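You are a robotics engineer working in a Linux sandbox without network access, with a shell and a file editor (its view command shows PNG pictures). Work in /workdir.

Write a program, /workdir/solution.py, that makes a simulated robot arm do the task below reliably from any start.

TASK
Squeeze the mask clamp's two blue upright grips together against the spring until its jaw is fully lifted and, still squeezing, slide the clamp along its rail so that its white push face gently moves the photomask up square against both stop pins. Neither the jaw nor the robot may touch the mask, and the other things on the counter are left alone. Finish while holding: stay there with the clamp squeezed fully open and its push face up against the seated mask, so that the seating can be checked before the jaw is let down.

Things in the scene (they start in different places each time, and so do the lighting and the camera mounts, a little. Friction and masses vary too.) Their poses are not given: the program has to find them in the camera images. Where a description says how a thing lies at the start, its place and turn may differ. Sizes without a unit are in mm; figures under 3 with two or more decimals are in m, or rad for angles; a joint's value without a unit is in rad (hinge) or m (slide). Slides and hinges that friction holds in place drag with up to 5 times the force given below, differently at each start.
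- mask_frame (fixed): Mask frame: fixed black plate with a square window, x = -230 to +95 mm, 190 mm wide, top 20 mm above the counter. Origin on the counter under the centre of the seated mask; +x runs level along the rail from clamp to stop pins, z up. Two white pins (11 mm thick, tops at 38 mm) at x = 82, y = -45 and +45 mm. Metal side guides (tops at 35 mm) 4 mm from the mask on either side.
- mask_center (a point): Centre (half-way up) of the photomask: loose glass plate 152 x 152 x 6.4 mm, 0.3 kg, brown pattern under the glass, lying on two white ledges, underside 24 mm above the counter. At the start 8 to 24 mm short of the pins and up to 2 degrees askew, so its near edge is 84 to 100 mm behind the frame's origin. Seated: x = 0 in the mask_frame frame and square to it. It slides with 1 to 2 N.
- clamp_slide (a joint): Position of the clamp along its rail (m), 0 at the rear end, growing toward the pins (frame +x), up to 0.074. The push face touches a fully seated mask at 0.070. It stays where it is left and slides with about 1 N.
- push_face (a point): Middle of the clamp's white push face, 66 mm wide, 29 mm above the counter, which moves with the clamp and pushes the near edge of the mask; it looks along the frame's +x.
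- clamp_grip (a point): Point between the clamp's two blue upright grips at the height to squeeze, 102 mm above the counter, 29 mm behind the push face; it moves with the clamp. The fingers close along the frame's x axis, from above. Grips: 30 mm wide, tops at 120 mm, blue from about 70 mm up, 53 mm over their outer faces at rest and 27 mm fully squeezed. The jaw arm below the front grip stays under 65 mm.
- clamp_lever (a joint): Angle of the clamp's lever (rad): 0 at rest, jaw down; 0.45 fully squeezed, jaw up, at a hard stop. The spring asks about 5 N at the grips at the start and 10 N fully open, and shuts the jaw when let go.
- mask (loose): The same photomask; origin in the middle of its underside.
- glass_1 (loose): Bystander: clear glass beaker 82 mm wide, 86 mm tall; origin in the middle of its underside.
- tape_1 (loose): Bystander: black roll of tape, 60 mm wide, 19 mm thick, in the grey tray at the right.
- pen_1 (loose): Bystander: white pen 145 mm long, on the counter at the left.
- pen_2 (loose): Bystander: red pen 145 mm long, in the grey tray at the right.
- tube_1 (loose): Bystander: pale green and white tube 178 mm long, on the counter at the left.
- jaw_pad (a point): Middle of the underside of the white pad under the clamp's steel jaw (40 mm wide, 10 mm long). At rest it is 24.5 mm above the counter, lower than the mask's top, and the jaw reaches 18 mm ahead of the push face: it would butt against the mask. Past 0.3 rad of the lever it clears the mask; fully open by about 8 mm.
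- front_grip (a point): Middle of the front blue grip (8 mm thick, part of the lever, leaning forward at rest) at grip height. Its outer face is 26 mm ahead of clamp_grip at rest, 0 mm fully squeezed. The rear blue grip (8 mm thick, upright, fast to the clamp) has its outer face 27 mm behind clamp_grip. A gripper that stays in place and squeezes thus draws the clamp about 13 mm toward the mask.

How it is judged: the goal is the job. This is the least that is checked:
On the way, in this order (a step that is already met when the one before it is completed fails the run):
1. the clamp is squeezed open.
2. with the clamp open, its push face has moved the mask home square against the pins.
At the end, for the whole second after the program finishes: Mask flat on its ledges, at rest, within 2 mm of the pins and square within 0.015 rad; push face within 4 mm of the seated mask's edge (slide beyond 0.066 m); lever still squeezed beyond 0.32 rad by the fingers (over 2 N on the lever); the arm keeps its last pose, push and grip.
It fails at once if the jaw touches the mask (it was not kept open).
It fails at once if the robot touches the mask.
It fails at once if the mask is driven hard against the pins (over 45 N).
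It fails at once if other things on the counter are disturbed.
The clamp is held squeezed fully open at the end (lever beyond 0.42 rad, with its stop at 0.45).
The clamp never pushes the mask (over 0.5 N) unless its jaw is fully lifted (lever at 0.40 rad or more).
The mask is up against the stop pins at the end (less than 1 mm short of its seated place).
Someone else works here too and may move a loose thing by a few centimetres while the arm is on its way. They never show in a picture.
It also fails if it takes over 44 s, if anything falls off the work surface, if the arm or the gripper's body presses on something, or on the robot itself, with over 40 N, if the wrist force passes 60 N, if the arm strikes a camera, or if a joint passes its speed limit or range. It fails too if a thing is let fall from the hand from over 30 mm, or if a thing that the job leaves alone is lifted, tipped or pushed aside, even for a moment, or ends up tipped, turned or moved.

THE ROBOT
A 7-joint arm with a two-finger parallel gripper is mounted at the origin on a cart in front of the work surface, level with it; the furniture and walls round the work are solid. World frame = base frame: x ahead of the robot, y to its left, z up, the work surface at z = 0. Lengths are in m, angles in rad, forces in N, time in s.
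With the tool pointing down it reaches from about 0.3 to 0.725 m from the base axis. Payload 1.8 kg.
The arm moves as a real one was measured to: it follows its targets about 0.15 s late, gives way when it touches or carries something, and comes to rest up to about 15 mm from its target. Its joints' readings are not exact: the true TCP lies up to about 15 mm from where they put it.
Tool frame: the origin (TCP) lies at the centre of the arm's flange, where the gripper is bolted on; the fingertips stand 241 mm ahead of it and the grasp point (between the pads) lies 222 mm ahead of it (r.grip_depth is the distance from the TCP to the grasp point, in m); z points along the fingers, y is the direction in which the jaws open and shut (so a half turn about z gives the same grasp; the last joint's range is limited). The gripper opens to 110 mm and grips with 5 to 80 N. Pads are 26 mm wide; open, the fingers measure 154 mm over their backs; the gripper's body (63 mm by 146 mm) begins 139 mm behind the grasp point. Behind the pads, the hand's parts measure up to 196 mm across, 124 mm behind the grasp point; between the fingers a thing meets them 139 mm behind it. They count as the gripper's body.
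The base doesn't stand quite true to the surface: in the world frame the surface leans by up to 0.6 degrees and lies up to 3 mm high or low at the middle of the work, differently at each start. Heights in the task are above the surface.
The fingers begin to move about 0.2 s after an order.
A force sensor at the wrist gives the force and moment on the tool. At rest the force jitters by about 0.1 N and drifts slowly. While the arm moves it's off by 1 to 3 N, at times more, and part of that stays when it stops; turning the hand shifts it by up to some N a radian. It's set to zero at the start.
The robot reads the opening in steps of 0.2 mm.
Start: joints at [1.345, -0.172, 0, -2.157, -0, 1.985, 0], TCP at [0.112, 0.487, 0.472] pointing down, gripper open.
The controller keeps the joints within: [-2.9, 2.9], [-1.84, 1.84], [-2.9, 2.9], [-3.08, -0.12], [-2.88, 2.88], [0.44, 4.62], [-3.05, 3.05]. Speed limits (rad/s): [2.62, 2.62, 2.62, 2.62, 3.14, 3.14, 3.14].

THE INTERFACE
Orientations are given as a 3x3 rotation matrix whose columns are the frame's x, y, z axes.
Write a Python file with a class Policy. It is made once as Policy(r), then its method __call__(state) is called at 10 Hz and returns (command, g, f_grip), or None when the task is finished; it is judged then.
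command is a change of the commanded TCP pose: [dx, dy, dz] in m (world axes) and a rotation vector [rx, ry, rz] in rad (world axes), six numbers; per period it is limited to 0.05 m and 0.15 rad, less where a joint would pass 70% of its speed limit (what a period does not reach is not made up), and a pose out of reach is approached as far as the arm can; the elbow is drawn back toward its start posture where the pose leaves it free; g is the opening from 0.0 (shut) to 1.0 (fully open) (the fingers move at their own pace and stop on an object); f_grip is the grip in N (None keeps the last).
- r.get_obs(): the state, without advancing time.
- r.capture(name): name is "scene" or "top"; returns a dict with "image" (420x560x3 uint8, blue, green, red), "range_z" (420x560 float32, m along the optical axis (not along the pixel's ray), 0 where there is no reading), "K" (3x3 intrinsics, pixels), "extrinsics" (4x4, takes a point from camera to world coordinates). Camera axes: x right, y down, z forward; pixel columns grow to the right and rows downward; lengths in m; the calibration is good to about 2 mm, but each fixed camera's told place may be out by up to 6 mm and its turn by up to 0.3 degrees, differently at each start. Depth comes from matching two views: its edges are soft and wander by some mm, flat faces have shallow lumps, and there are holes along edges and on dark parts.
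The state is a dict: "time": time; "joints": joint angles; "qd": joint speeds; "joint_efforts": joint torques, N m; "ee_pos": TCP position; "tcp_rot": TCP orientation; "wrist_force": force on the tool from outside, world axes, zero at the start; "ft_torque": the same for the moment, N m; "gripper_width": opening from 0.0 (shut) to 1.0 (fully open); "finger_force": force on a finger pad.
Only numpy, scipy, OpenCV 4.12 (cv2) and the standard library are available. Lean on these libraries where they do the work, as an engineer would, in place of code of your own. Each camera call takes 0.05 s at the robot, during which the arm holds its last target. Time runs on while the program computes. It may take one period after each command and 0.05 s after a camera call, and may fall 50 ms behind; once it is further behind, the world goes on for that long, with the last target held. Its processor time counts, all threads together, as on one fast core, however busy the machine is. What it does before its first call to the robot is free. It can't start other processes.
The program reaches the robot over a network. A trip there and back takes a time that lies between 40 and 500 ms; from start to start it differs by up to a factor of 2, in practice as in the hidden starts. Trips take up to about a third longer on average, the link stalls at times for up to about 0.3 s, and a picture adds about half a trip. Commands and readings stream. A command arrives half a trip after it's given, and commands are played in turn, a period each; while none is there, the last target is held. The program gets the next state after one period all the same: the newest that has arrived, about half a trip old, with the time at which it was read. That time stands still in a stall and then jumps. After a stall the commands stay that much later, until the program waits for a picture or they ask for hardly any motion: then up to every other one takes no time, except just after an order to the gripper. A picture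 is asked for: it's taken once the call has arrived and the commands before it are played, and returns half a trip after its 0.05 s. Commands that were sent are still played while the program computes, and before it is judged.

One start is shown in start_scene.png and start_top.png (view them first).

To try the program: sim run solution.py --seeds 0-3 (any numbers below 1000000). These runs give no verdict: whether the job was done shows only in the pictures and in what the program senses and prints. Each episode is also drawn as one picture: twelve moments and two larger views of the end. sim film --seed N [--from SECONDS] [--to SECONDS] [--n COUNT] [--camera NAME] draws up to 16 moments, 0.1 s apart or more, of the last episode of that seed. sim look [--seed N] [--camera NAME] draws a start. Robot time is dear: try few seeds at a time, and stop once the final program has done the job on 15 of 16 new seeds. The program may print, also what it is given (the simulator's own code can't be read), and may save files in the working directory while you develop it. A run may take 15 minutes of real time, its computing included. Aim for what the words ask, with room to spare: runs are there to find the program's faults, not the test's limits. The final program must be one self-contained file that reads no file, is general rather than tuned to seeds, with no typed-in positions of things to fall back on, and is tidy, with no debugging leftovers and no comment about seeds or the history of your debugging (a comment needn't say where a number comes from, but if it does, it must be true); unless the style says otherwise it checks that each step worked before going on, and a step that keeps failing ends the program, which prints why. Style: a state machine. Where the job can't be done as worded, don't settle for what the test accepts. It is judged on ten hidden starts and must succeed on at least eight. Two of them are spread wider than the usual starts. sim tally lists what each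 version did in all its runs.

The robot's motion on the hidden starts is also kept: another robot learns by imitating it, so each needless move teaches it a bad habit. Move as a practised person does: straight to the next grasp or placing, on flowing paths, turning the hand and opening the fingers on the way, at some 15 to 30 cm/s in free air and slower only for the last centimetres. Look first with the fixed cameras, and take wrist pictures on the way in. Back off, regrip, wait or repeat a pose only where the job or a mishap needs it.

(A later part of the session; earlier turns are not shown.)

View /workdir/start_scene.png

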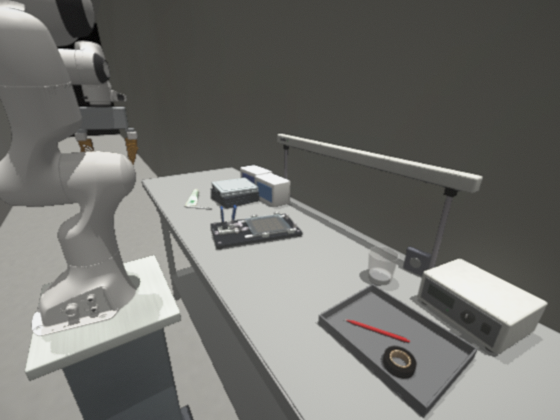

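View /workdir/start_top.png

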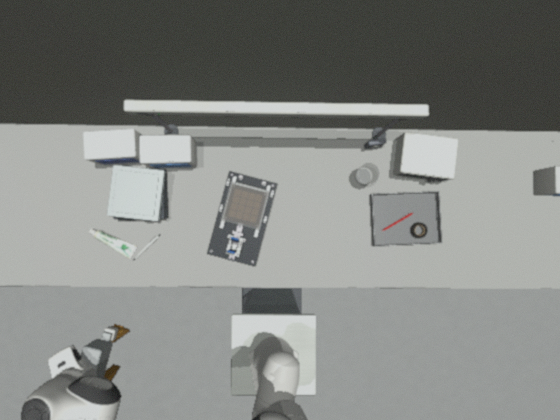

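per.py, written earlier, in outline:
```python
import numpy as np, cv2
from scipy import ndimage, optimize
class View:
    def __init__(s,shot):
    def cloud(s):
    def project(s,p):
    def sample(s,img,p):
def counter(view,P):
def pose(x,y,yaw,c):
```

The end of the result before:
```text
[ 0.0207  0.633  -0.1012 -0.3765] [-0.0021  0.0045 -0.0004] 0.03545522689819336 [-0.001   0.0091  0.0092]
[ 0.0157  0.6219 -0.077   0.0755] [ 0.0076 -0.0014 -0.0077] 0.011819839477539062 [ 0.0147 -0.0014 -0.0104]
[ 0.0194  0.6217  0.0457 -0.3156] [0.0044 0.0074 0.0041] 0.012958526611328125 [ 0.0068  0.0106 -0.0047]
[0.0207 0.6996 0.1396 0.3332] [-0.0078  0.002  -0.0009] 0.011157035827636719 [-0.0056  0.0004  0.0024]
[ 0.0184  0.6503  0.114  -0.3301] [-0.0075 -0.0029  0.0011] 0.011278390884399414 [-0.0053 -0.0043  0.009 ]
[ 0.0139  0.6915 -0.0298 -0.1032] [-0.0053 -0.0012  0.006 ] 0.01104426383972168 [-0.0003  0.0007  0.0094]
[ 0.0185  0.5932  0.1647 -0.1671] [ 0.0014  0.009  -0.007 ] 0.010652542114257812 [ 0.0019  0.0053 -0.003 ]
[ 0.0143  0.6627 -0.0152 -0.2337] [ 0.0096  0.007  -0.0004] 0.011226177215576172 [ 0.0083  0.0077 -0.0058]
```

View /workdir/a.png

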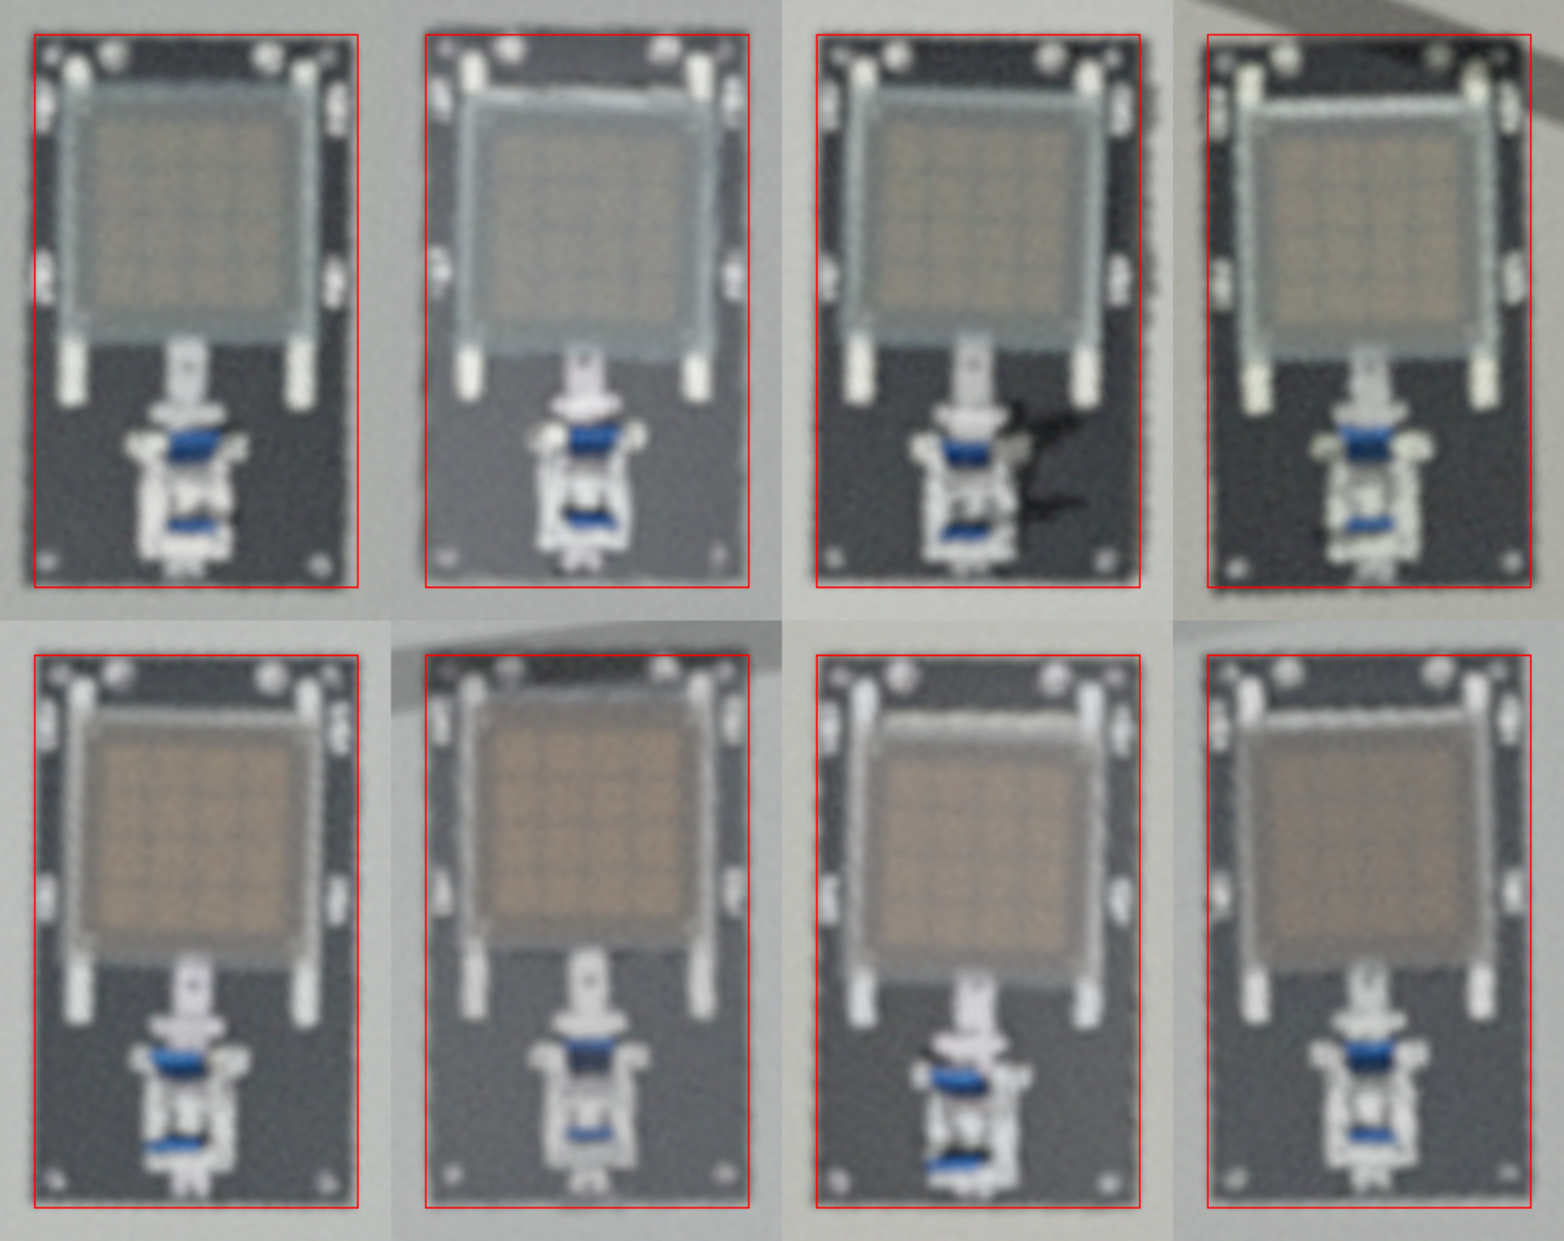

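```bash
cd /workdir; (cat per.py; cat <<'E'
import pickle,time
from scipy.spatial.transform import Rotation as Rot
class Policy:
    def __init__(s,r):
        s.r=r; s.d={'log':[],'top0':r.capture('top')}
        b,c=coarse(View(s.d['top0'])); s.o,s.R=pose(*b[1:],c); s.d['fr']=(s.o,s.R)
        s.g=s.run(); next(s.g)
    def __call__(s,st):
        s.st=st
        try: c=next(s.g)
        except StopIteration:
            pickle.dump(s.d,open('/workdir/data/h_%03d_%03d.pkl'%(s.o[0]*1000,s.o[1]*1000+500),'wb')); return None
        s.d['log'].append((st,s.p.copy(),s.Rc.as_matrix()))
        return c,1.0,40
    def move(s,p,R,T):
        n=int(T*10);p0=s.p.copy();R0=s.Rc;rv=(R*R0.inv()).as_rotvec()
        for i in range(1,n+1):
            t=i/n;u=t**3*(10-15*t+6*t*t)
            q=p0+(p-p0)*u;Q=Rot.from_rotvec(rv*u)*R0
            c=np.r_[q-s.p,(Q*s.Rc.inv()).as_rotvec()];s.p=q;s.Rc=Q
            yield c
    def run(s):
        yield
        s.p=s.st['ee_pos'].copy();s.Rc=Rot.from_matrix(s.st['tcp_rot'])
        x,y,z=s.R.T;R=Rot.from_matrix(np.c_[y,x,-z])
        yield from s.move(s.o+s.R@[-0.172,0,0.15+0.241],R,3.5)
        for _ in range(15): yield np.zeros(6)
        s.d['top1']=s.r.capture('top');s.d['scene1']=s.r.capture('scene');s.d['obs1']=s.r.get_obs()
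        for k in ([.01,0,0],[0,.01,0],[0,0,.01]):
            yield from s.move(s.p+s.R@k,R,.5)
            for _ in range(8): yield np.zeros(6)
E
) > exp1.py; sim run exp1.py --seeds 0-3; ls data pics
cat > v4.py <<'E'
import pickle,glob
from per import *
from scipy.spatial.transform import Rotation as Rot
np.set_printoptions(precision=1,suppress=True,linewidth=190)
ims=[]
for i,f in enumerate(sorted(glob.glob('data/h_*.pkl'))):
    d=pickle.load(open(f,'rb'));o,R=d['fr'];print(f)
    for st,p,Rc in d['log'][::2 if i==0 else 6]:
        print('%.2f'%st['time'],(p-o)@R*1e3,(st['ee_pos']-p)@R*1e3,np.degrees(Rot.from_matrix(st['tcp_rot']@Rc.T).as_rotvec())@R,st['wrist_force']@R)
    row=[]
    for n in ('scene1','top1'):
        v=View(d[n]);u,w=v.project(o+R@[-.15,0,.16]).astype(int)
        row.append(cv2.resize(d[n]['image'][w-60:w+60,u-60:u+60],None,fx=4,fy=4,interpolation=cv2.INTER_CUBIC))
        if n=='scene1':
            z=d[n]['range_z'][w-60:w+60,u-60:u+60];z0=((o+R@[-.17,0,.16])-v.eye)@v.R[:,2]
            im=cv2.applyColorMap(np.clip((z-z0+.08)/.16*255,0,255).astype(np.uint8),cv2.COLORMAP_TURBO);im[z==0]=0
            row.append(cv2.resize(im,None,fx=4,fy=4,interpolation=cv2.INTER_NEAREST))
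    ims.append(np.vstack(row))
cv2.imwrite('a.png',np.hstack(ims))
E
python3 v4.py
```

View /workdir/a.png

```text
seed 0: ran (11.0 s)
  peaks (forces smoothed over 0.04 s; joint_speed as a share of its limit): {'wrist_N': 0.87, 'joint_speed': 0.21}
seed 1: ran (11.0 s)
  peaks (forces smoothed over 0.04 s; joint_speed as a share of its limit): {'wrist_N': 0.63, 'joint_speed': 0.3}
seed 2: ran (11.07 s)
  peaks (forces smoothed over 0.04 s; joint_speed as a share of its limit): {'wrist_N': 0.61, 'joint_speed': 0.17}
seed 3: ran (10.77 s)
  peaks (forces smoothed over 0.04 s; joint_speed as a share of its limit): {'wrist_N': 0.76, 'joint_speed': 0.29}
seed 0 drawn, picture: /workdir/pics/film_12_0.png
seed 1 drawn, picture: /workdir/pics/film_12_1.png
seed 2 drawn, picture: /workdir/pics/film_12_2.png
seed 3 drawn, picture: /workdir/pics/film_12_3.png
4 run
data:
g0_27708.pkl
g1_43506.pkl
g2_43847.pkl
g3_44240.pkl
g4_45767.pkl
g5_51955.pkl
g6_51997.pkl
g7_52474.pkl
h_621_423.pkl
h_621_545.pkl
h_633_398.pkl
h_699_639.pkl

pics:
film_12_0.png
film_12_1.png
film_12_2.png
film_12_3.png
data/h_621_423.pkl
0.13 [-462.2  600.6  478.3] [-0.1  0.1  0. ] [-0.  0. -0.] [-0.1 -0.  -0.1]
0.33 [-460.7  597.4  477.8] [-1.6  3.3  0.5] [-0.   0.  -0.1] [-0.1  0.   0. ]
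0.53 [-455.5  586.8  476.3] [-6.7 14.   2. ] [-0.   0.  -0.4] [ 0.1 -0.2 -0.1]
0.72 [-445.5  565.9  473.3] [-15.3  33.6   3.4] [-0.2  0.1 -1.2] [-0.3  0.6 -0.1]
0.93 [-430.   533.9  468.6] [-21.9  55.4   3.6] [-0.7  0.5 -2.3] [-0.5  0.5 -0.5]
1.12 [-409.3  491.1  462.4] [-29.4  76.1   7.2] [-1.   0.9 -3.1] [-0.2  0.6 -1.1]
1.32 [-384.1  438.9  454.8] [-35.9  93.1  10.3] [-1.4  1.1 -3.7] [-0.4  0.3  0.3]
1.52 [-355.5  379.7  446.2] [-40.9 107.5  12.7] [-1.8  1.3 -4.4] [-1.3 -0.3 -1.1]
1.73 [-324.9  316.5  437. ] [-42.2 112.3  13.9] [-1.8  1.5 -4.8] [ 1.3 -0.3  1.3]
1.93 [-293.9  252.3  427.7] [-43.2 112.7  14.6] [-1.4  1.7 -5. ] [ 0.3 -0.8 -1. ]
2.12 [-264.1  190.7  418.7] [-43.7 106.9  15. ] [-0.9  1.8 -5. ] [-0.6 -0.2  0.7]
2.32 [-237.1  134.7  410.6] [-44.8  98.9  15.6] [-0.5  1.9 -4.9] [ 0.9 -0.8 -0.9]
2.52 [-214.    86.9  403.6] [-44.7  82.7  13.4] [ 0.7  1.2 -4.3] [-1.5 -0.5 -0.1]
2.73 [-195.9   49.4  398.2] [-43.5  68.6  11.9] [ 1.7  0.5 -3.7] [ 0.4 -0.  -0.4]
2.93 [-183.1   23.   394.3] [-34.6  50.   10. ] [ 1.2 -0.1 -2.8] [-0.6 -0.3 -0.8]
3.13 [-175.6    7.5  392.1] [-25.   32.3   6.6] [ 0.4 -0.1 -2. ] [-0.7 -0.1 -0.4]
3.33 [-172.5    1.   391.1] [-16.   18.    3.8] [ 0.2  0.2 -1.3] [-0.2 -0.6  0.2]
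3.52 [-172.   -0.  391.] [-8.5  5.3  0.7] [ 0.2  0.5 -0.9] [-0.3 -0.1 -0.5]
3.73 [-172.   -0.  391.] [-5.2  1.  -0.3] [ 0.2  0.7 -0.6] [-0.6  0.2 -0.3]
3.93 [-172.   -0.  391.] [-4.6  1.5 -0.2] [ 0.1  0.8 -0.5] [-0.6  0.5 -0.4]
4.12 [-172.   -0.  391.] [-4.6  1.3  0.2] [ 0.1  0.8 -0.6] [-0.7  0.4 -0.3]
4.33 [-172.   -0.  391.] [-4.5  1.3  0.3] [ 0.   0.8 -0.6] [-0.9  0.3 -0.4]
4.53 [-172.   -0.  391.] [-4.4  1.3  0.2] [ 0.   0.9 -0.6] [-0.8  0.3 -0.1]
4.73 [-172.   -0.  391.] [-4.3  1.3  0.2] [-0.   0.9 -0.6] [-0.9  0.4 -0.2]
4.93 [-172.   -0.  391.] [-4.3  1.3  0.2] [-0.   0.9 -0.6] [-0.9  0.4 -0.3]
5.13 [-171.4   -0.   391. ] [-4.8  1.3  0.2] [-0.1  1.  -0.6] [-0.7  0.3 -0.2]
5.67 [-165.2   -0.   391. ] [-10.9   1.1  -0.1] [-0.1  1.  -0.6] [-0.5  0.3 -0.2]
5.88 [-162.   -0.  391.] [-13.1   1.6   0.2] [-0.   0.8 -0.6] [-1.   0.7 -0.6]
6.08 [-162.   -0.  391.] [-7.9  2.   0.8] [-0.1  0.7 -0.6] [-0.3  0.2 -0. ]
6.27 [-162.   -0.  391.] [-4.6  1.7 -0.6] [-0.2  0.9 -0.6] [-0.4  0.5 -0.2]
6.46 [-162.   -0.  391.] [-4.5  1.3 -0.8] [-0.2  0.9 -0.6] [-0.3  0.2 -0. ]
6.67 [-162.   -0.  391.] [-4.6  1.4 -0.2] [-0.2  0.9 -0.6] [-0.3  0.5  0.1]
6.87 [-162.     3.2  391. ] [-4.6 -1.8 -0.1] [-0.2  0.9 -0.6] [-0.5  0.4 -0. ]
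7.07 [-162.     9.4  391. ] [-4.5 -7.8 -0.2] [-0.2  0.9 -0.6] [-0.5 -0.   0.1]
7.28 [-162.   10.  391.] [-3.4 -4.   0.1] [-0.2  0.9 -0.3] [-0.6 -0.  -0.5]
7.47 [-162.   10.  391.] [-2.1  1.2  0.5] [-0.2  0.8  0.1] [-0.5  0.6 -0.4]
7.67 [-162.   10.  391.] [-2.3  0.4  0.4] [-0.2  0.8 -0.1] [-0.7 -0.2 -0.2]
7.86 [-162.   10.  391.] [-2.3  0.3  0.4] [-0.2  0.8 -0.2] [-0.6  0.  -0.3]
8.07 [-162.    10.   391.6] [-2.3  0.6 -0.2] [-0.2  0.9 -0.3] [-0.4  0.1 -0.3]
8.26 [-162.    10.   397.8] [-2.3  0.6 -6.4] [-0.2  0.9 -0.4] [-0.7  0.2 -0.3]
8.47 [-162.   10.  401.] [-2.3  0.7 -9.4] [-0.3  0.9 -0.5] [-0.6  0.  -0.5]
8.66 [-162.   10.  401.] [-0.6  0.4 -6.6] [-0.4  0.5 -0.6] [-0.4  0.6 -0.4]
8.88 [-162.   10.  401.] [ 0.6  0.1 -4.3] [-0.5  0.2 -0.6] [-0.7  0.2 -0.6]
9.07 [-162.   10.  401.] [ 0.6  0.1 -4.2] [-0.5  0.2 -0.6] [-0.5  0.5 -0.4]
9.28 [-162.   10.  401.] [ 0.5  0.1 -4.1] [-0.5  0.2 -0.6] [-0.7  0.3 -0.5]
data/h_621_545.pkl
0.23 [-620.7  266.   462.6] [-0.1  0.1  0. ] [-0.  0.  0.] [-0.  -0.  -0.1]
0.83 [-594.8  250.6  458.4] [-25.   15.3   3.7] [-0.1  0.   0.2] [-0.3 -0.3  0.3]
1.43 [-499.9  194.4  443.3] [-65.1  46.7   8.6] [-1.6  0.5 -0.3] [ 0.5 -0.4 -1.3]
2.03 [-360.5  111.7  421.1] [-82.7  57.5  12.6] [-2.1  0.9 -0.3] [-0.5  0.5 -0.1]
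2.63 [-236.9   38.5  401.4] [-68.   39.6  12.8] [-0.6  1.2 -0.5] [ 0.3 -1.3  0.2]
3.23 [-177.6    3.3  391.9] [-33.7  11.6   5.4] [-0.1  0.2 -0.5] [ 0.8 -1.1 -0.2]
3.83 [-172.    0.  391.] [-4.8 -2.7 -0.2] [-0.5  0.3 -0.6] [-0.2 -0.4  0.3]
4.43 [-172.    0.  391.] [-4.7 -2.3  0. ] [-0.6  0.3 -0.6] [ 0.1 -0.3  0.3]
5.03 [-172.    0.  391.] [-4.6 -2.2 -0.1] [-0.6  0.3 -0.6] [-0.  -0.2  0.1]
6.14 [-162.    0.  391.] [-13.8  -2.5   0. ] [-0.6  0.3 -0.6] [-0.4 -0.3  0.2]
6.74 [-162.    0.  391.] [-4.4 -1.8 -0.7] [-0.7  0.2 -0.6] [-0.  -0.3 -0.1]
7.33 [-162.     9.4  391. ] [ -4.4 -11.3  -0.1] [-0.6  0.2 -0.6] [-0.2 -0.5  0. ]
7.93 [-162.   10.  391.] [-4.4 -2.2 -0.7] [-0.6  0.2 -0.1] [-0.  -0.7 -0.2]
8.53 [-162.    10.   397.8] [-4.3 -2.3 -7.3] [-0.6  0.2 -0.3] [ 0.3 -0.4 -0.1]
9.14 [-162.   10.  401.] [-0.8 -0.1 -3.1] [-0.2 -0.6 -0.4] [ 0.1 -0.4 -0.1]
data/h_633_398.pkl
0.16 [-702.7  357.8  469.3] [-0.1  0.1  0. ] [-0. -0.  0.] [-0.1  0.  -0.1]
0.76 [-672.   337.1  464.7] [-29.9  20.6   3.9] [-0.1 -0.   0.4] [-0.9 -0.4  0.4]
1.35 [-559.8  261.5  448.2] [-90.1  70.   11. ] [-1.5  0.3  0.4] [-1.2  1.  -1.5]
1.97 [-394.9  150.3  423.9] [-111.2   85.7   16.4] [-2.4  0.8  0.5] [ 1.6 -0.1 -0.6]
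2.58 [-248.8   51.8  402.3] [-92.7  59.2  15.6] [-0.1  1.2  0.2] [ 0.7 -0.3  0.8]
3.17 [-178.6    4.5  392. ] [-45.6  20.2   7.5] [ 0.2 -0.1 -0.1] [ 1.3 -0.3 -0.6]
3.77 [-172.    0.  391.] [-6.  -1.7  0. ] [-0.3  0.4 -0.6] [ 1.5  0.  -0. ]
4.38 [-172.    0.  391.] [-4.8 -1.3  0.2] [-0.4  0.5 -0.6] [ 1.1  0.3 -0. ]
4.97 [-172.    0.  391.] [-4.8 -1.3  0.1] [-0.5  0.5 -0.6] [1.2 0.3 0. ]
6.04 [-162.   -0.  391.] [-14.3  -1.4   0.1] [-0.5  0.5 -0.6] [1.1 0.3 0. ]
6.66 [-162.   -0.  391.] [-4.6 -1.  -0.7] [-0.6  0.5 -0.6] [1.2 0.4 0.2]
7.27 [-162.     9.4  391. ] [ -4.7 -10.5  -0.1] [-0.6  0.4 -0.6] [0.9 0.3 0.1]
7.86 [-162.   10.  391.] [-4.8 -1.3 -0.5] [-0.6  0.4 -0. ] [1.5 0.5 0.3]
8.46 [-162.    10.   397.8] [-4.7 -1.5 -7.1] [-0.6  0.4 -0.2] [1.2 0.4 0.2]
9.05 [-162.   10.  401.] [-0.8 -0.2 -3. ] [-0.4 -0.5 -0.3] [ 1.2 -0.2  0.2]
data/h_699_639.pkl
0.17 [-444.4  523.3  471.6] [-0.1  0.1  0. ] [-0. -0. -0.] [-0.   0.1  0. ]
0.77 [-428.7  493.1  467. ] [-15.3  29.9   4.5] [-0.  -0.  -1.9] [-0.2  0.5 -0.1]
1.37 [-371.1  382.4  449.9] [-38.   88.9  10.9] [-1.   1.2 -6.5] [1.  1.1 1.1]
1.97 [-286.4  219.9  424.9] [-50.7 111.   15.9] [-1.   1.6 -8.9] [1.3 2.2 0.4]
2.57 [-211.4   75.7  402.7] [-54.   84.9  14.4] [ 1.   0.6 -7.6] [ 2.   1.  -1.6]
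3.16 [-175.4    6.5  392. ] [-29.   36.5   7. ] [-0.1  0.2 -3.6] [ 3.1  0.4 -0.2]
3.77 [-172.    0.  391.] [-5.8  1.8 -0.7] [-0.4  0.5 -0.8] [ 3.   1.9 -0.7]
4.37 [-172.    0.  391.] [-4.6  1.4 -1.1] [-0.3  0.4 -0.6] [ 2.6  1.8 -0.3]
4.96 [-172.    0.  391.] [-4.3  1.3 -1.3] [-0.2  0.4 -0.6] [ 2.3  1.7 -0.4]
6.05 [-162.    0.  391.] [-13.7   1.4  -0.9] [-0.   0.3 -0.6] [2.4 1.4 0. ]
6.66 [-162.    0.  391.] [-4.3  1.2 -1.5] [-0.3  0.2 -0.5] [ 2.6  1.6 -0.2]
7.25 [-162.     9.4  391. ] [-4.1 -8.2 -1.5] [-0.2  0.1 -0.4] [ 2.6  1.5 -0.2]
7.85 [-162.   10.  391.] [-2.5  0.7 -1.7] [-0.   0.1  0.6] [ 2.7  1.9 -0.1]
8.45 [-162.    10.   397.8] [-2.5  0.2 -8.7] [0.1 0.1 0.5] [ 2.9  1.5 -0.1]
9.05 [-162.   10.  401.] [ 1.  -0.3 -4.8] [-0.  -0.8  0.5] [ 2.8  1.6 -0.2]
```

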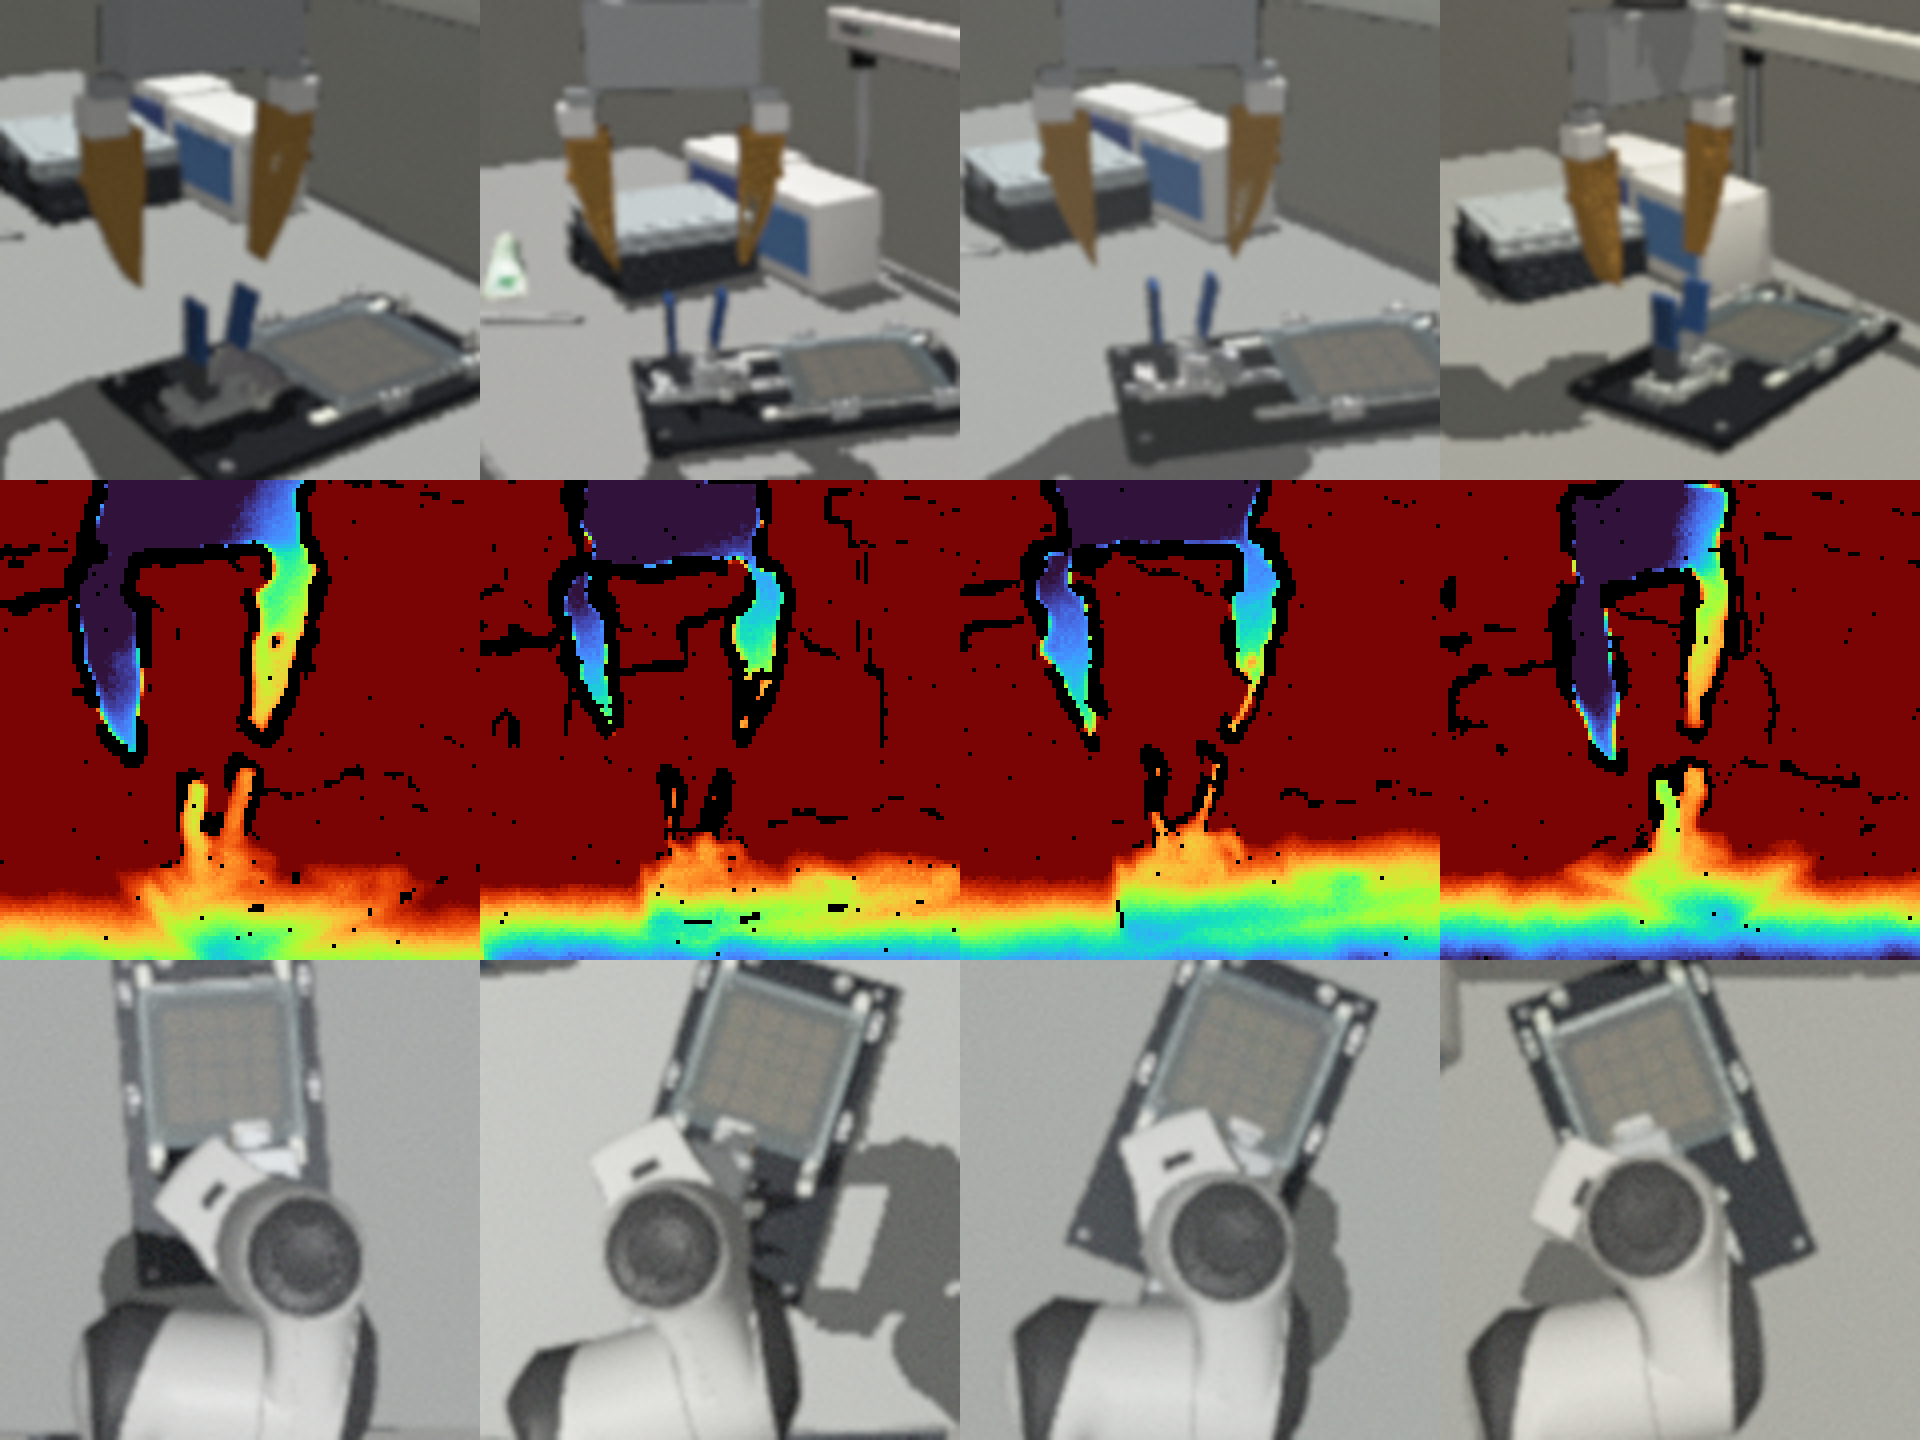

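```bash
cd /workdir; cat > v5.py <<'E'
import pickle,glob
from per import *
import matplotlib; matplotlib.use('Agg'); import matplotlib.pyplot as plt
fs=sorted(glob.glob('data/h_*.pkl'))
fig,ax=plt.subplots(2,len(fs),figsize=(18,12))
for i,f in enumerate(fs):
    d=pickle.load(open(f,'rb'));v=View(d['scene1']);st=d['obs1']
    P=(v.cloud()-st['ee_pos'])@st['tcp_rot'];k=(v.depth>0)&(abs(P[...,0])<.08)&(abs(P[...,1])<.13)&(P[...,2]>0)&(P[...,2]<.26)
    c=v.image[k][:,::-1]/255;q=P[k]*1e3
    ax[0,i].scatter(q[:,1],-q[:,2],c=c,s=14);ax[1,i].scatter(q[:,0],-q[:,2],c=c,s=8)
    for a in ax[:,i]:a.set_aspect('equal');a.grid()
plt.tight_layout();plt.savefig('a.png')
E
python3 v5.py
```

View /workdir/pics/film_12_0.png

```text
Traceback (most recent call last):
  File "/workdir/v5.py", line 3, in <module>
    import matplotlib; matplotlib.use('Agg'); import matplotlib.pyplot as plt
    ^^^^^^^^^^^^^^^^^
ModuleNotFoundError: No module named 'matplotlib'
```

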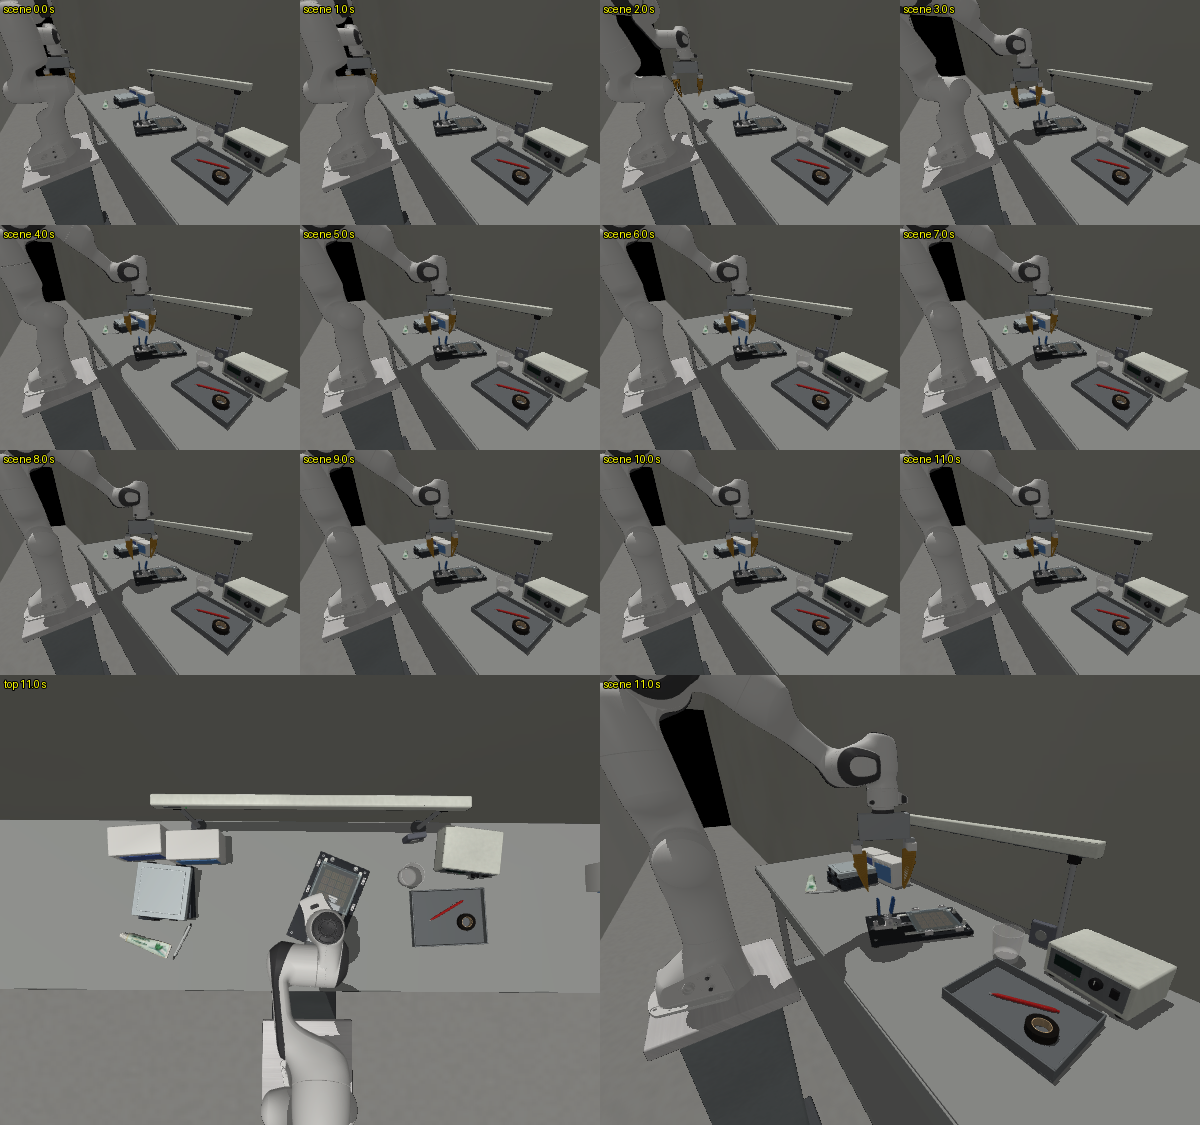

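```bash
cd /workdir; cat > v5.py <<'E'
import pickle,glob
from per import *
fs=sorted(glob.glob('data/h_*.pkl'))
out=[]
for i,f in enumerate(fs):
    d=pickle.load(open(f,'rb'));v=View(d['scene1']);st=d['obs1'];print(st['time'],d['log'][49][0]['time'])
    P=(v.cloud()-st['ee_pos'])@st['tcp_rot'];k=(v.depth>0)&(abs(P[...,0])<.08)&(abs(P[...,1])<.12)&(P[...,2]>0)&(P[...,2]<.26)
    c=v.image[k];q=P[k]*1e3;col=[]
    # colour re-projected on the tool's near finger side plane
    Y,Z=np.meshgrid(np.arange(-120,120,.5),np.arange(0,260,.5))
    sg=np.sign((v.eye-st['ee_pos'])@st['tcp_rot'][:,0])
    uv=v.project(st['ee_pos']+np.stack([0*Y+13*sg,Y,Z],-1)*1e-3@st['tcp_rot'].T).astype(np.float32)
    ims=[cv2.remap(d['scene1']['image'],uv,None,cv2.INTER_CUBIC)]
    for a in (1,0):
        im=np.full((520,480,3),255,np.uint8)
        for p,cc in zip(q,c): cv2.circle(im,(int(p[a]*2+240),int(p[2]*2)),3,cc.tolist(),-1)
        ims.append(im)
    for im in ims:
        for g in range(0,520,40): cv2.line(im,(0,g),(480,g),(255,150,0),1);cv2.line(im,(g,0),(g,520),(0,0,255) if g==240 else (255,150,0),1)
    out.append(np.vstack(ims))
cv2.imwrite('a.png',np.hstack(out))
E
python3 v5.py
```

View /workdir/a.png

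```text
5.475 5.025
5.75 5.1333
5.6667 5.075
5.65 5.0667
```

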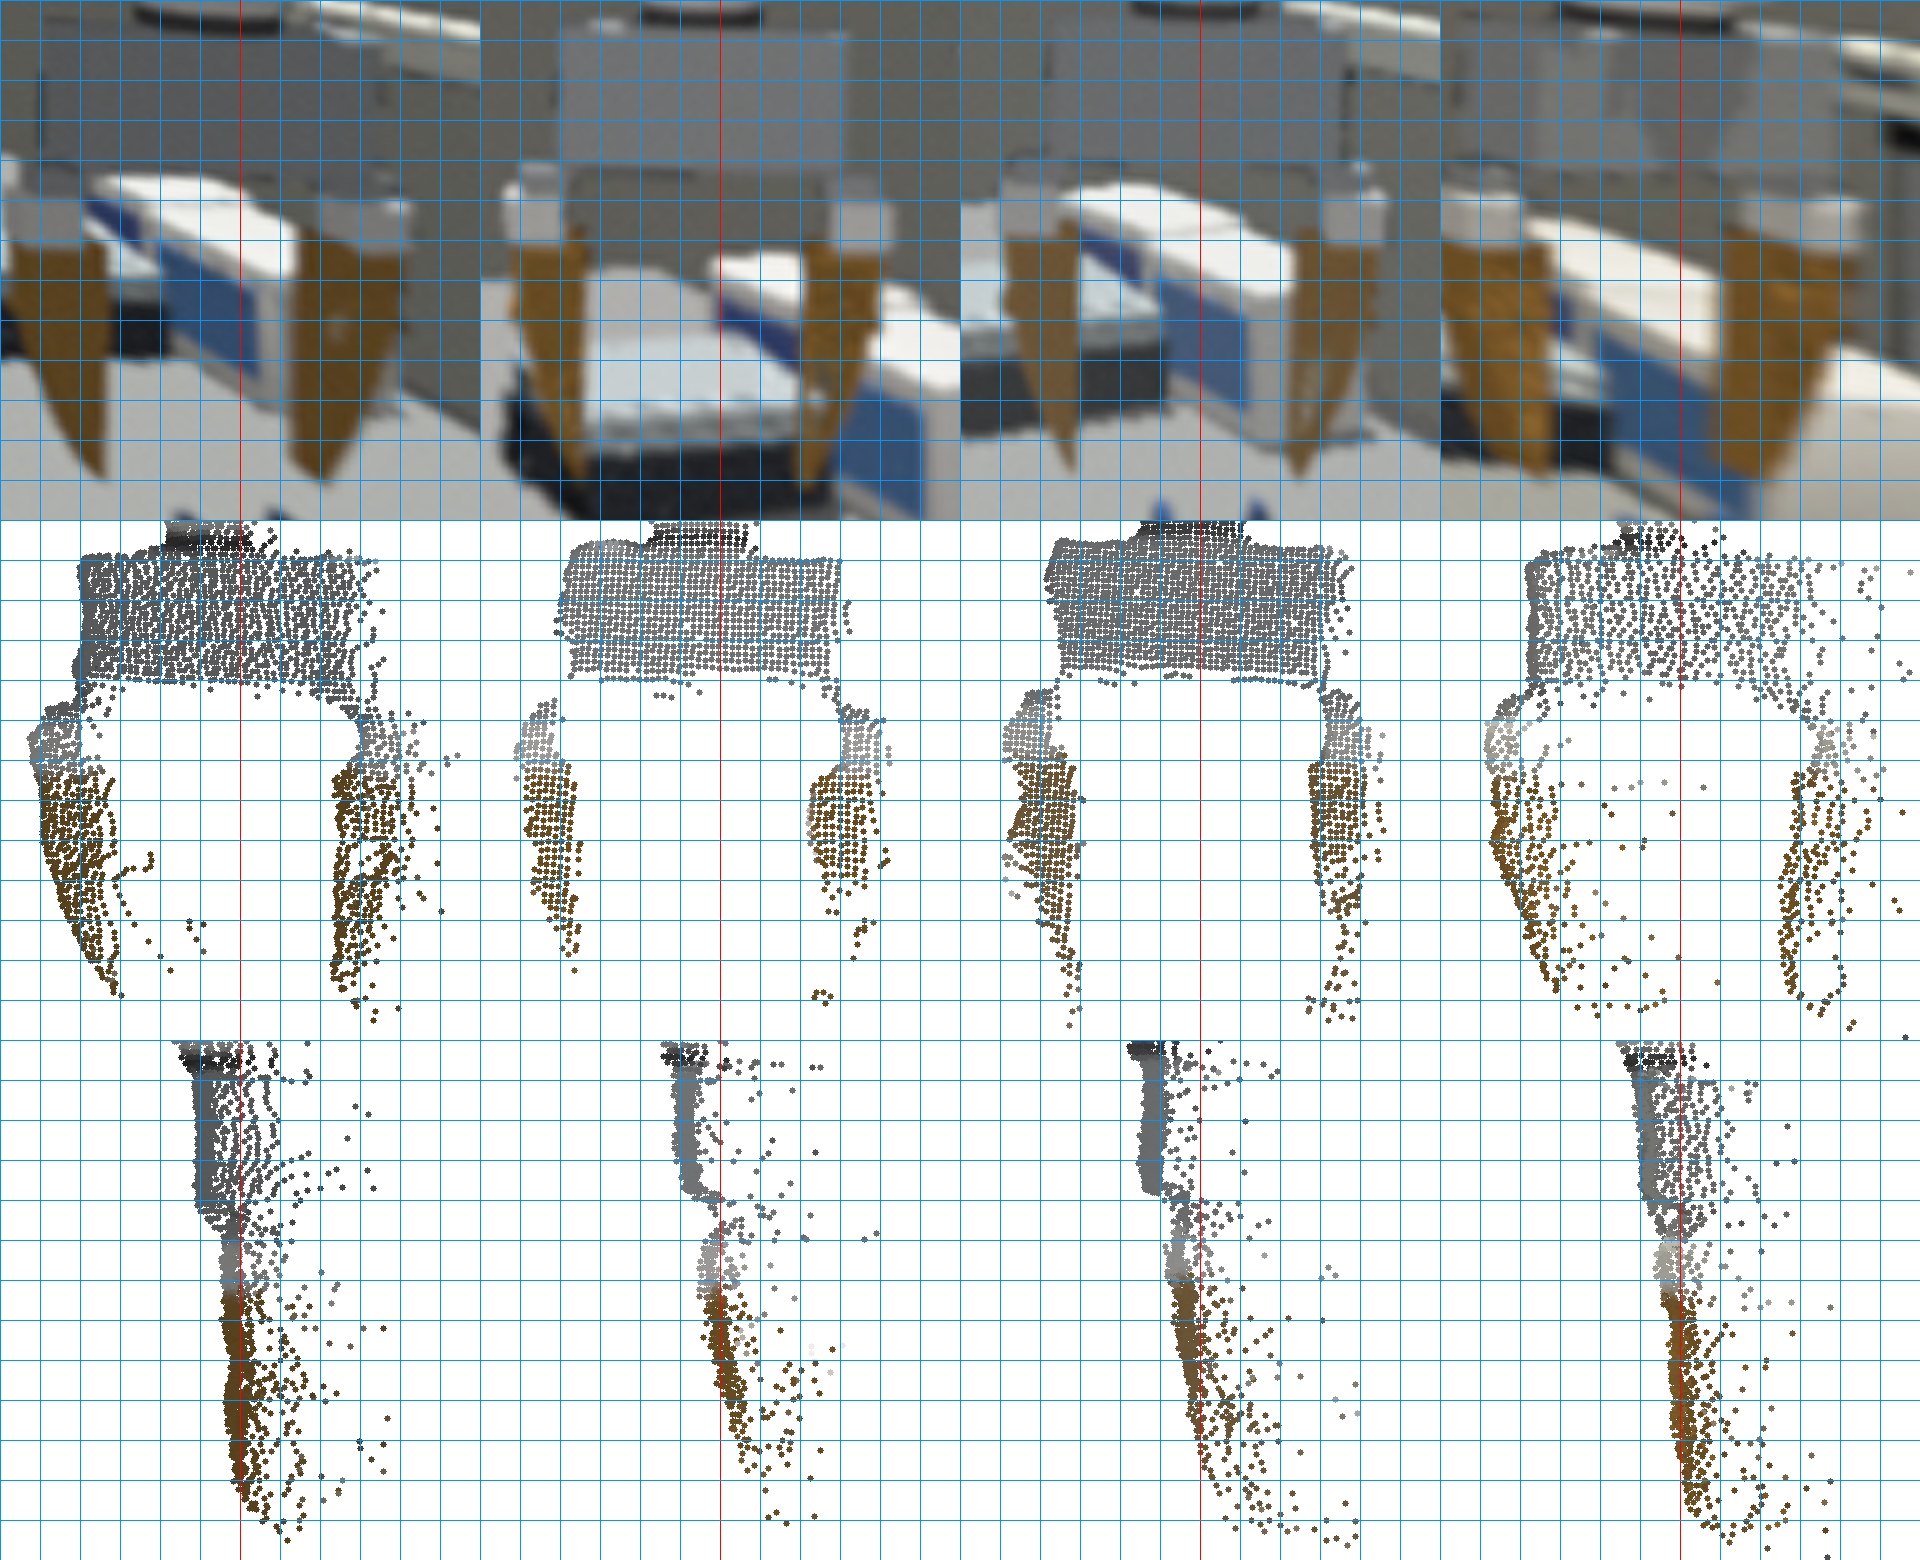

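```bash
cd /workdir; cat >> per.py <<'E'

import itertools
def box(x,y,z): return np.array(list(itertools.product(x,y,z)),float)
def outline(view,corners,spacing=1.5):
    """points on the outline of a convex solid as seen by view, with outward image normals"""
    uv=view.project(corners); hull=cv2.convexHull(uv.astype(np.float32),returnPoints=False).ravel()
    pts=[];nrm=[]
    for a,b in zip(hull,np.roll(hull,-1)):
        e=uv[b]-uv[a];L=np.linalg.norm(e);n=int(round(L/spacing))
        if n==0: continue
        t=(np.arange(n)[:,None]+.5)/n
        nn=np.array([e[1],-e[0]])/L; nn*=np.sign(nn@(uv[a]-uv.mean(0)))
        pts.append(corners[a]+t*(corners[b]-corners[a]));nrm.append(np.tile(nn,(n,1)))
    return np.vstack(pts),np.vstack(nrm)
def contrast(view,feat,pts,nrm,w=1.0):
    uv=view.project(pts)
    f=lambda q: ndimage.map_coordinates(feat,[q[...,1],q[...,0]],order=1,mode='nearest')
    return (f(uv-w*nrm)-f(uv+w*nrm)).mean(-1)
def search(score,spans,rounds=4,n=7):
    spans=np.array(spans,float);best=np.zeros(len(spans))
    grid=np.array(list(itertools.product(np.linspace(-1,1,n),repeat=len(spans))))
    for _ in range(rounds):
        c=best+grid*spans;s=score(c);best=c[s.argmax()];spans=spans*0.4
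    return best,s.max()
def orange(v):
    b,g,r=cv2.split(v.image); return np.clip((r-b)/(r+b+20),0,.3)
def blue(v):
    b,g,r=cv2.split(v.image); return np.clip((b-r)/(r+b+20),0,.4)
def dark(v): return -np.log(v.image.mean(2)+20)
E
cat > v6.py <<'E'
import pickle,glob
from per import *
np.set_printoptions(precision=1,suppress=True,linewidth=190)
D=[]
for f in sorted(glob.glob('data/h_*.pkl')):
    d=pickle.load(open(f,'rb'));v=View(d['scene1']);st=d['obs1']
    b,g,r=cv2.split(v.image); D.append((v,st,np.clip(r-b,0,45)/45))
def fing(s,p):
    t0,t1,w0,w1,zk,zt=p
    return np.array([[x*w/2,s*y,z] for w,z,ys in((w0,122,(55,55+t0)),(w0,zk,(55,55+t0)),(w1,zt,(55,55+t1))) for x in(-1,1) for y in ys])*1e-3
def render(v,st,off,p,u0,S=6,N=110):
    im=np.zeros((N*S,N*S),np.uint8)
    for s in(-1,1):
        uv=(v.project(st['ee_pos']+(fing(s,p)+off*1e-3)@st['tcp_rot'].T)-u0+.5)*S-.5
        cv2.fillConvexPoly(im,cv2.convexHull((uv*16).astype(np.int32)),255,shift=4)
    return cv2.GaussianBlur(cv2.resize(im,(N,N),interpolation=cv2.INTER_AREA)/255,(0,0),.7)
X=[14,14,7,15]
def res(q,show=False):
    out=[];ims=[]
    for i,(v,st,o) in enumerate(D):
        u0=v.project(st['ee_pos']+st['tcp_rot']@[0,0,.18]).astype(int)-55
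        m=render(v,st,np.r_[X[i],q[6+2*i:8+2*i]],q[:6],u0);ob=o[u0[1]:u0[1]+110,u0[0]:u0[0]+110]
        out.append((m-ob).ravel());ims.append(np.dstack([m,ob,ob]))
    if show: cv2.imwrite('a.png',cv2.resize(np.hstack(ims)*255,None,fx=4,fy=4))
    return np.concatenate(out)
q0=np.array([30,3,26,20,150,241]+[-7,0]*4,float)
def jac(q): return np.array([(res(q+e)-res(q-e))/2 for e in np.eye(len(q))]).T
r=optimize.least_squares(res,q0,jac,max_nfev=25);print(r.x);res(r.x,True)
for v,st,o in D:
    P=(v.cloud()-st['ee_pos'])@st['tcp_rot']*1e3;k=(v.depth>0)&(abs(P[...,0])<60)&(abs(P[...,1]+7)<50)&(P[...,2]>28)&(P[...,2]<68)
    q=P[k];c=np.linalg.lstsq(np.c_[q[:,1],q[:,2]-48,np.ones(len(q))],q[:,0],rcond=None)[0]
    k=(v.depth>0)&(abs(P[...,0]-10)<18)&(P[...,1]<-65)&(P[...,1]>-100)&(P[...,2]>28)&(P[...,2]<68)
    print(np.degrees(c[:2]),c[2],'end',np.median(P[k][:,1]),k.sum(),'view',(v.eye-st['ee_pos'])@st['tcp_rot'])
E
python3 v6.py
```

View /workdir/a.png

```text
[ 39.2   6.1  25.5  23.  159.3 238.9  -1.2  11.1 -10.9   7.8  -4.5   2.4   7.8  10.4]
[ 0.2 -1.2] -18.351915484604366 end -77.02808387664659 68 view [-0.7 -0.4 -0.1]
[-1.6  4.8] -17.147330988424436 end -77.32348967833019 9 view [-1.  -0.1 -0.1]
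[-1.9 -0.5] -24.406615614014076 end -73.6607848340743 5 view [-0.8 -0.1 -0.1]
[-1.8  3.6] -15.850152204596458 end -73.41336243434411 76 view [-0.6 -0.7 -0.1]
[ WARN:0@1.693] global loadsave.cpp:1063 imwrite_ Unsupported depth image for selected encoder is fallbacked to CV_8U.
```

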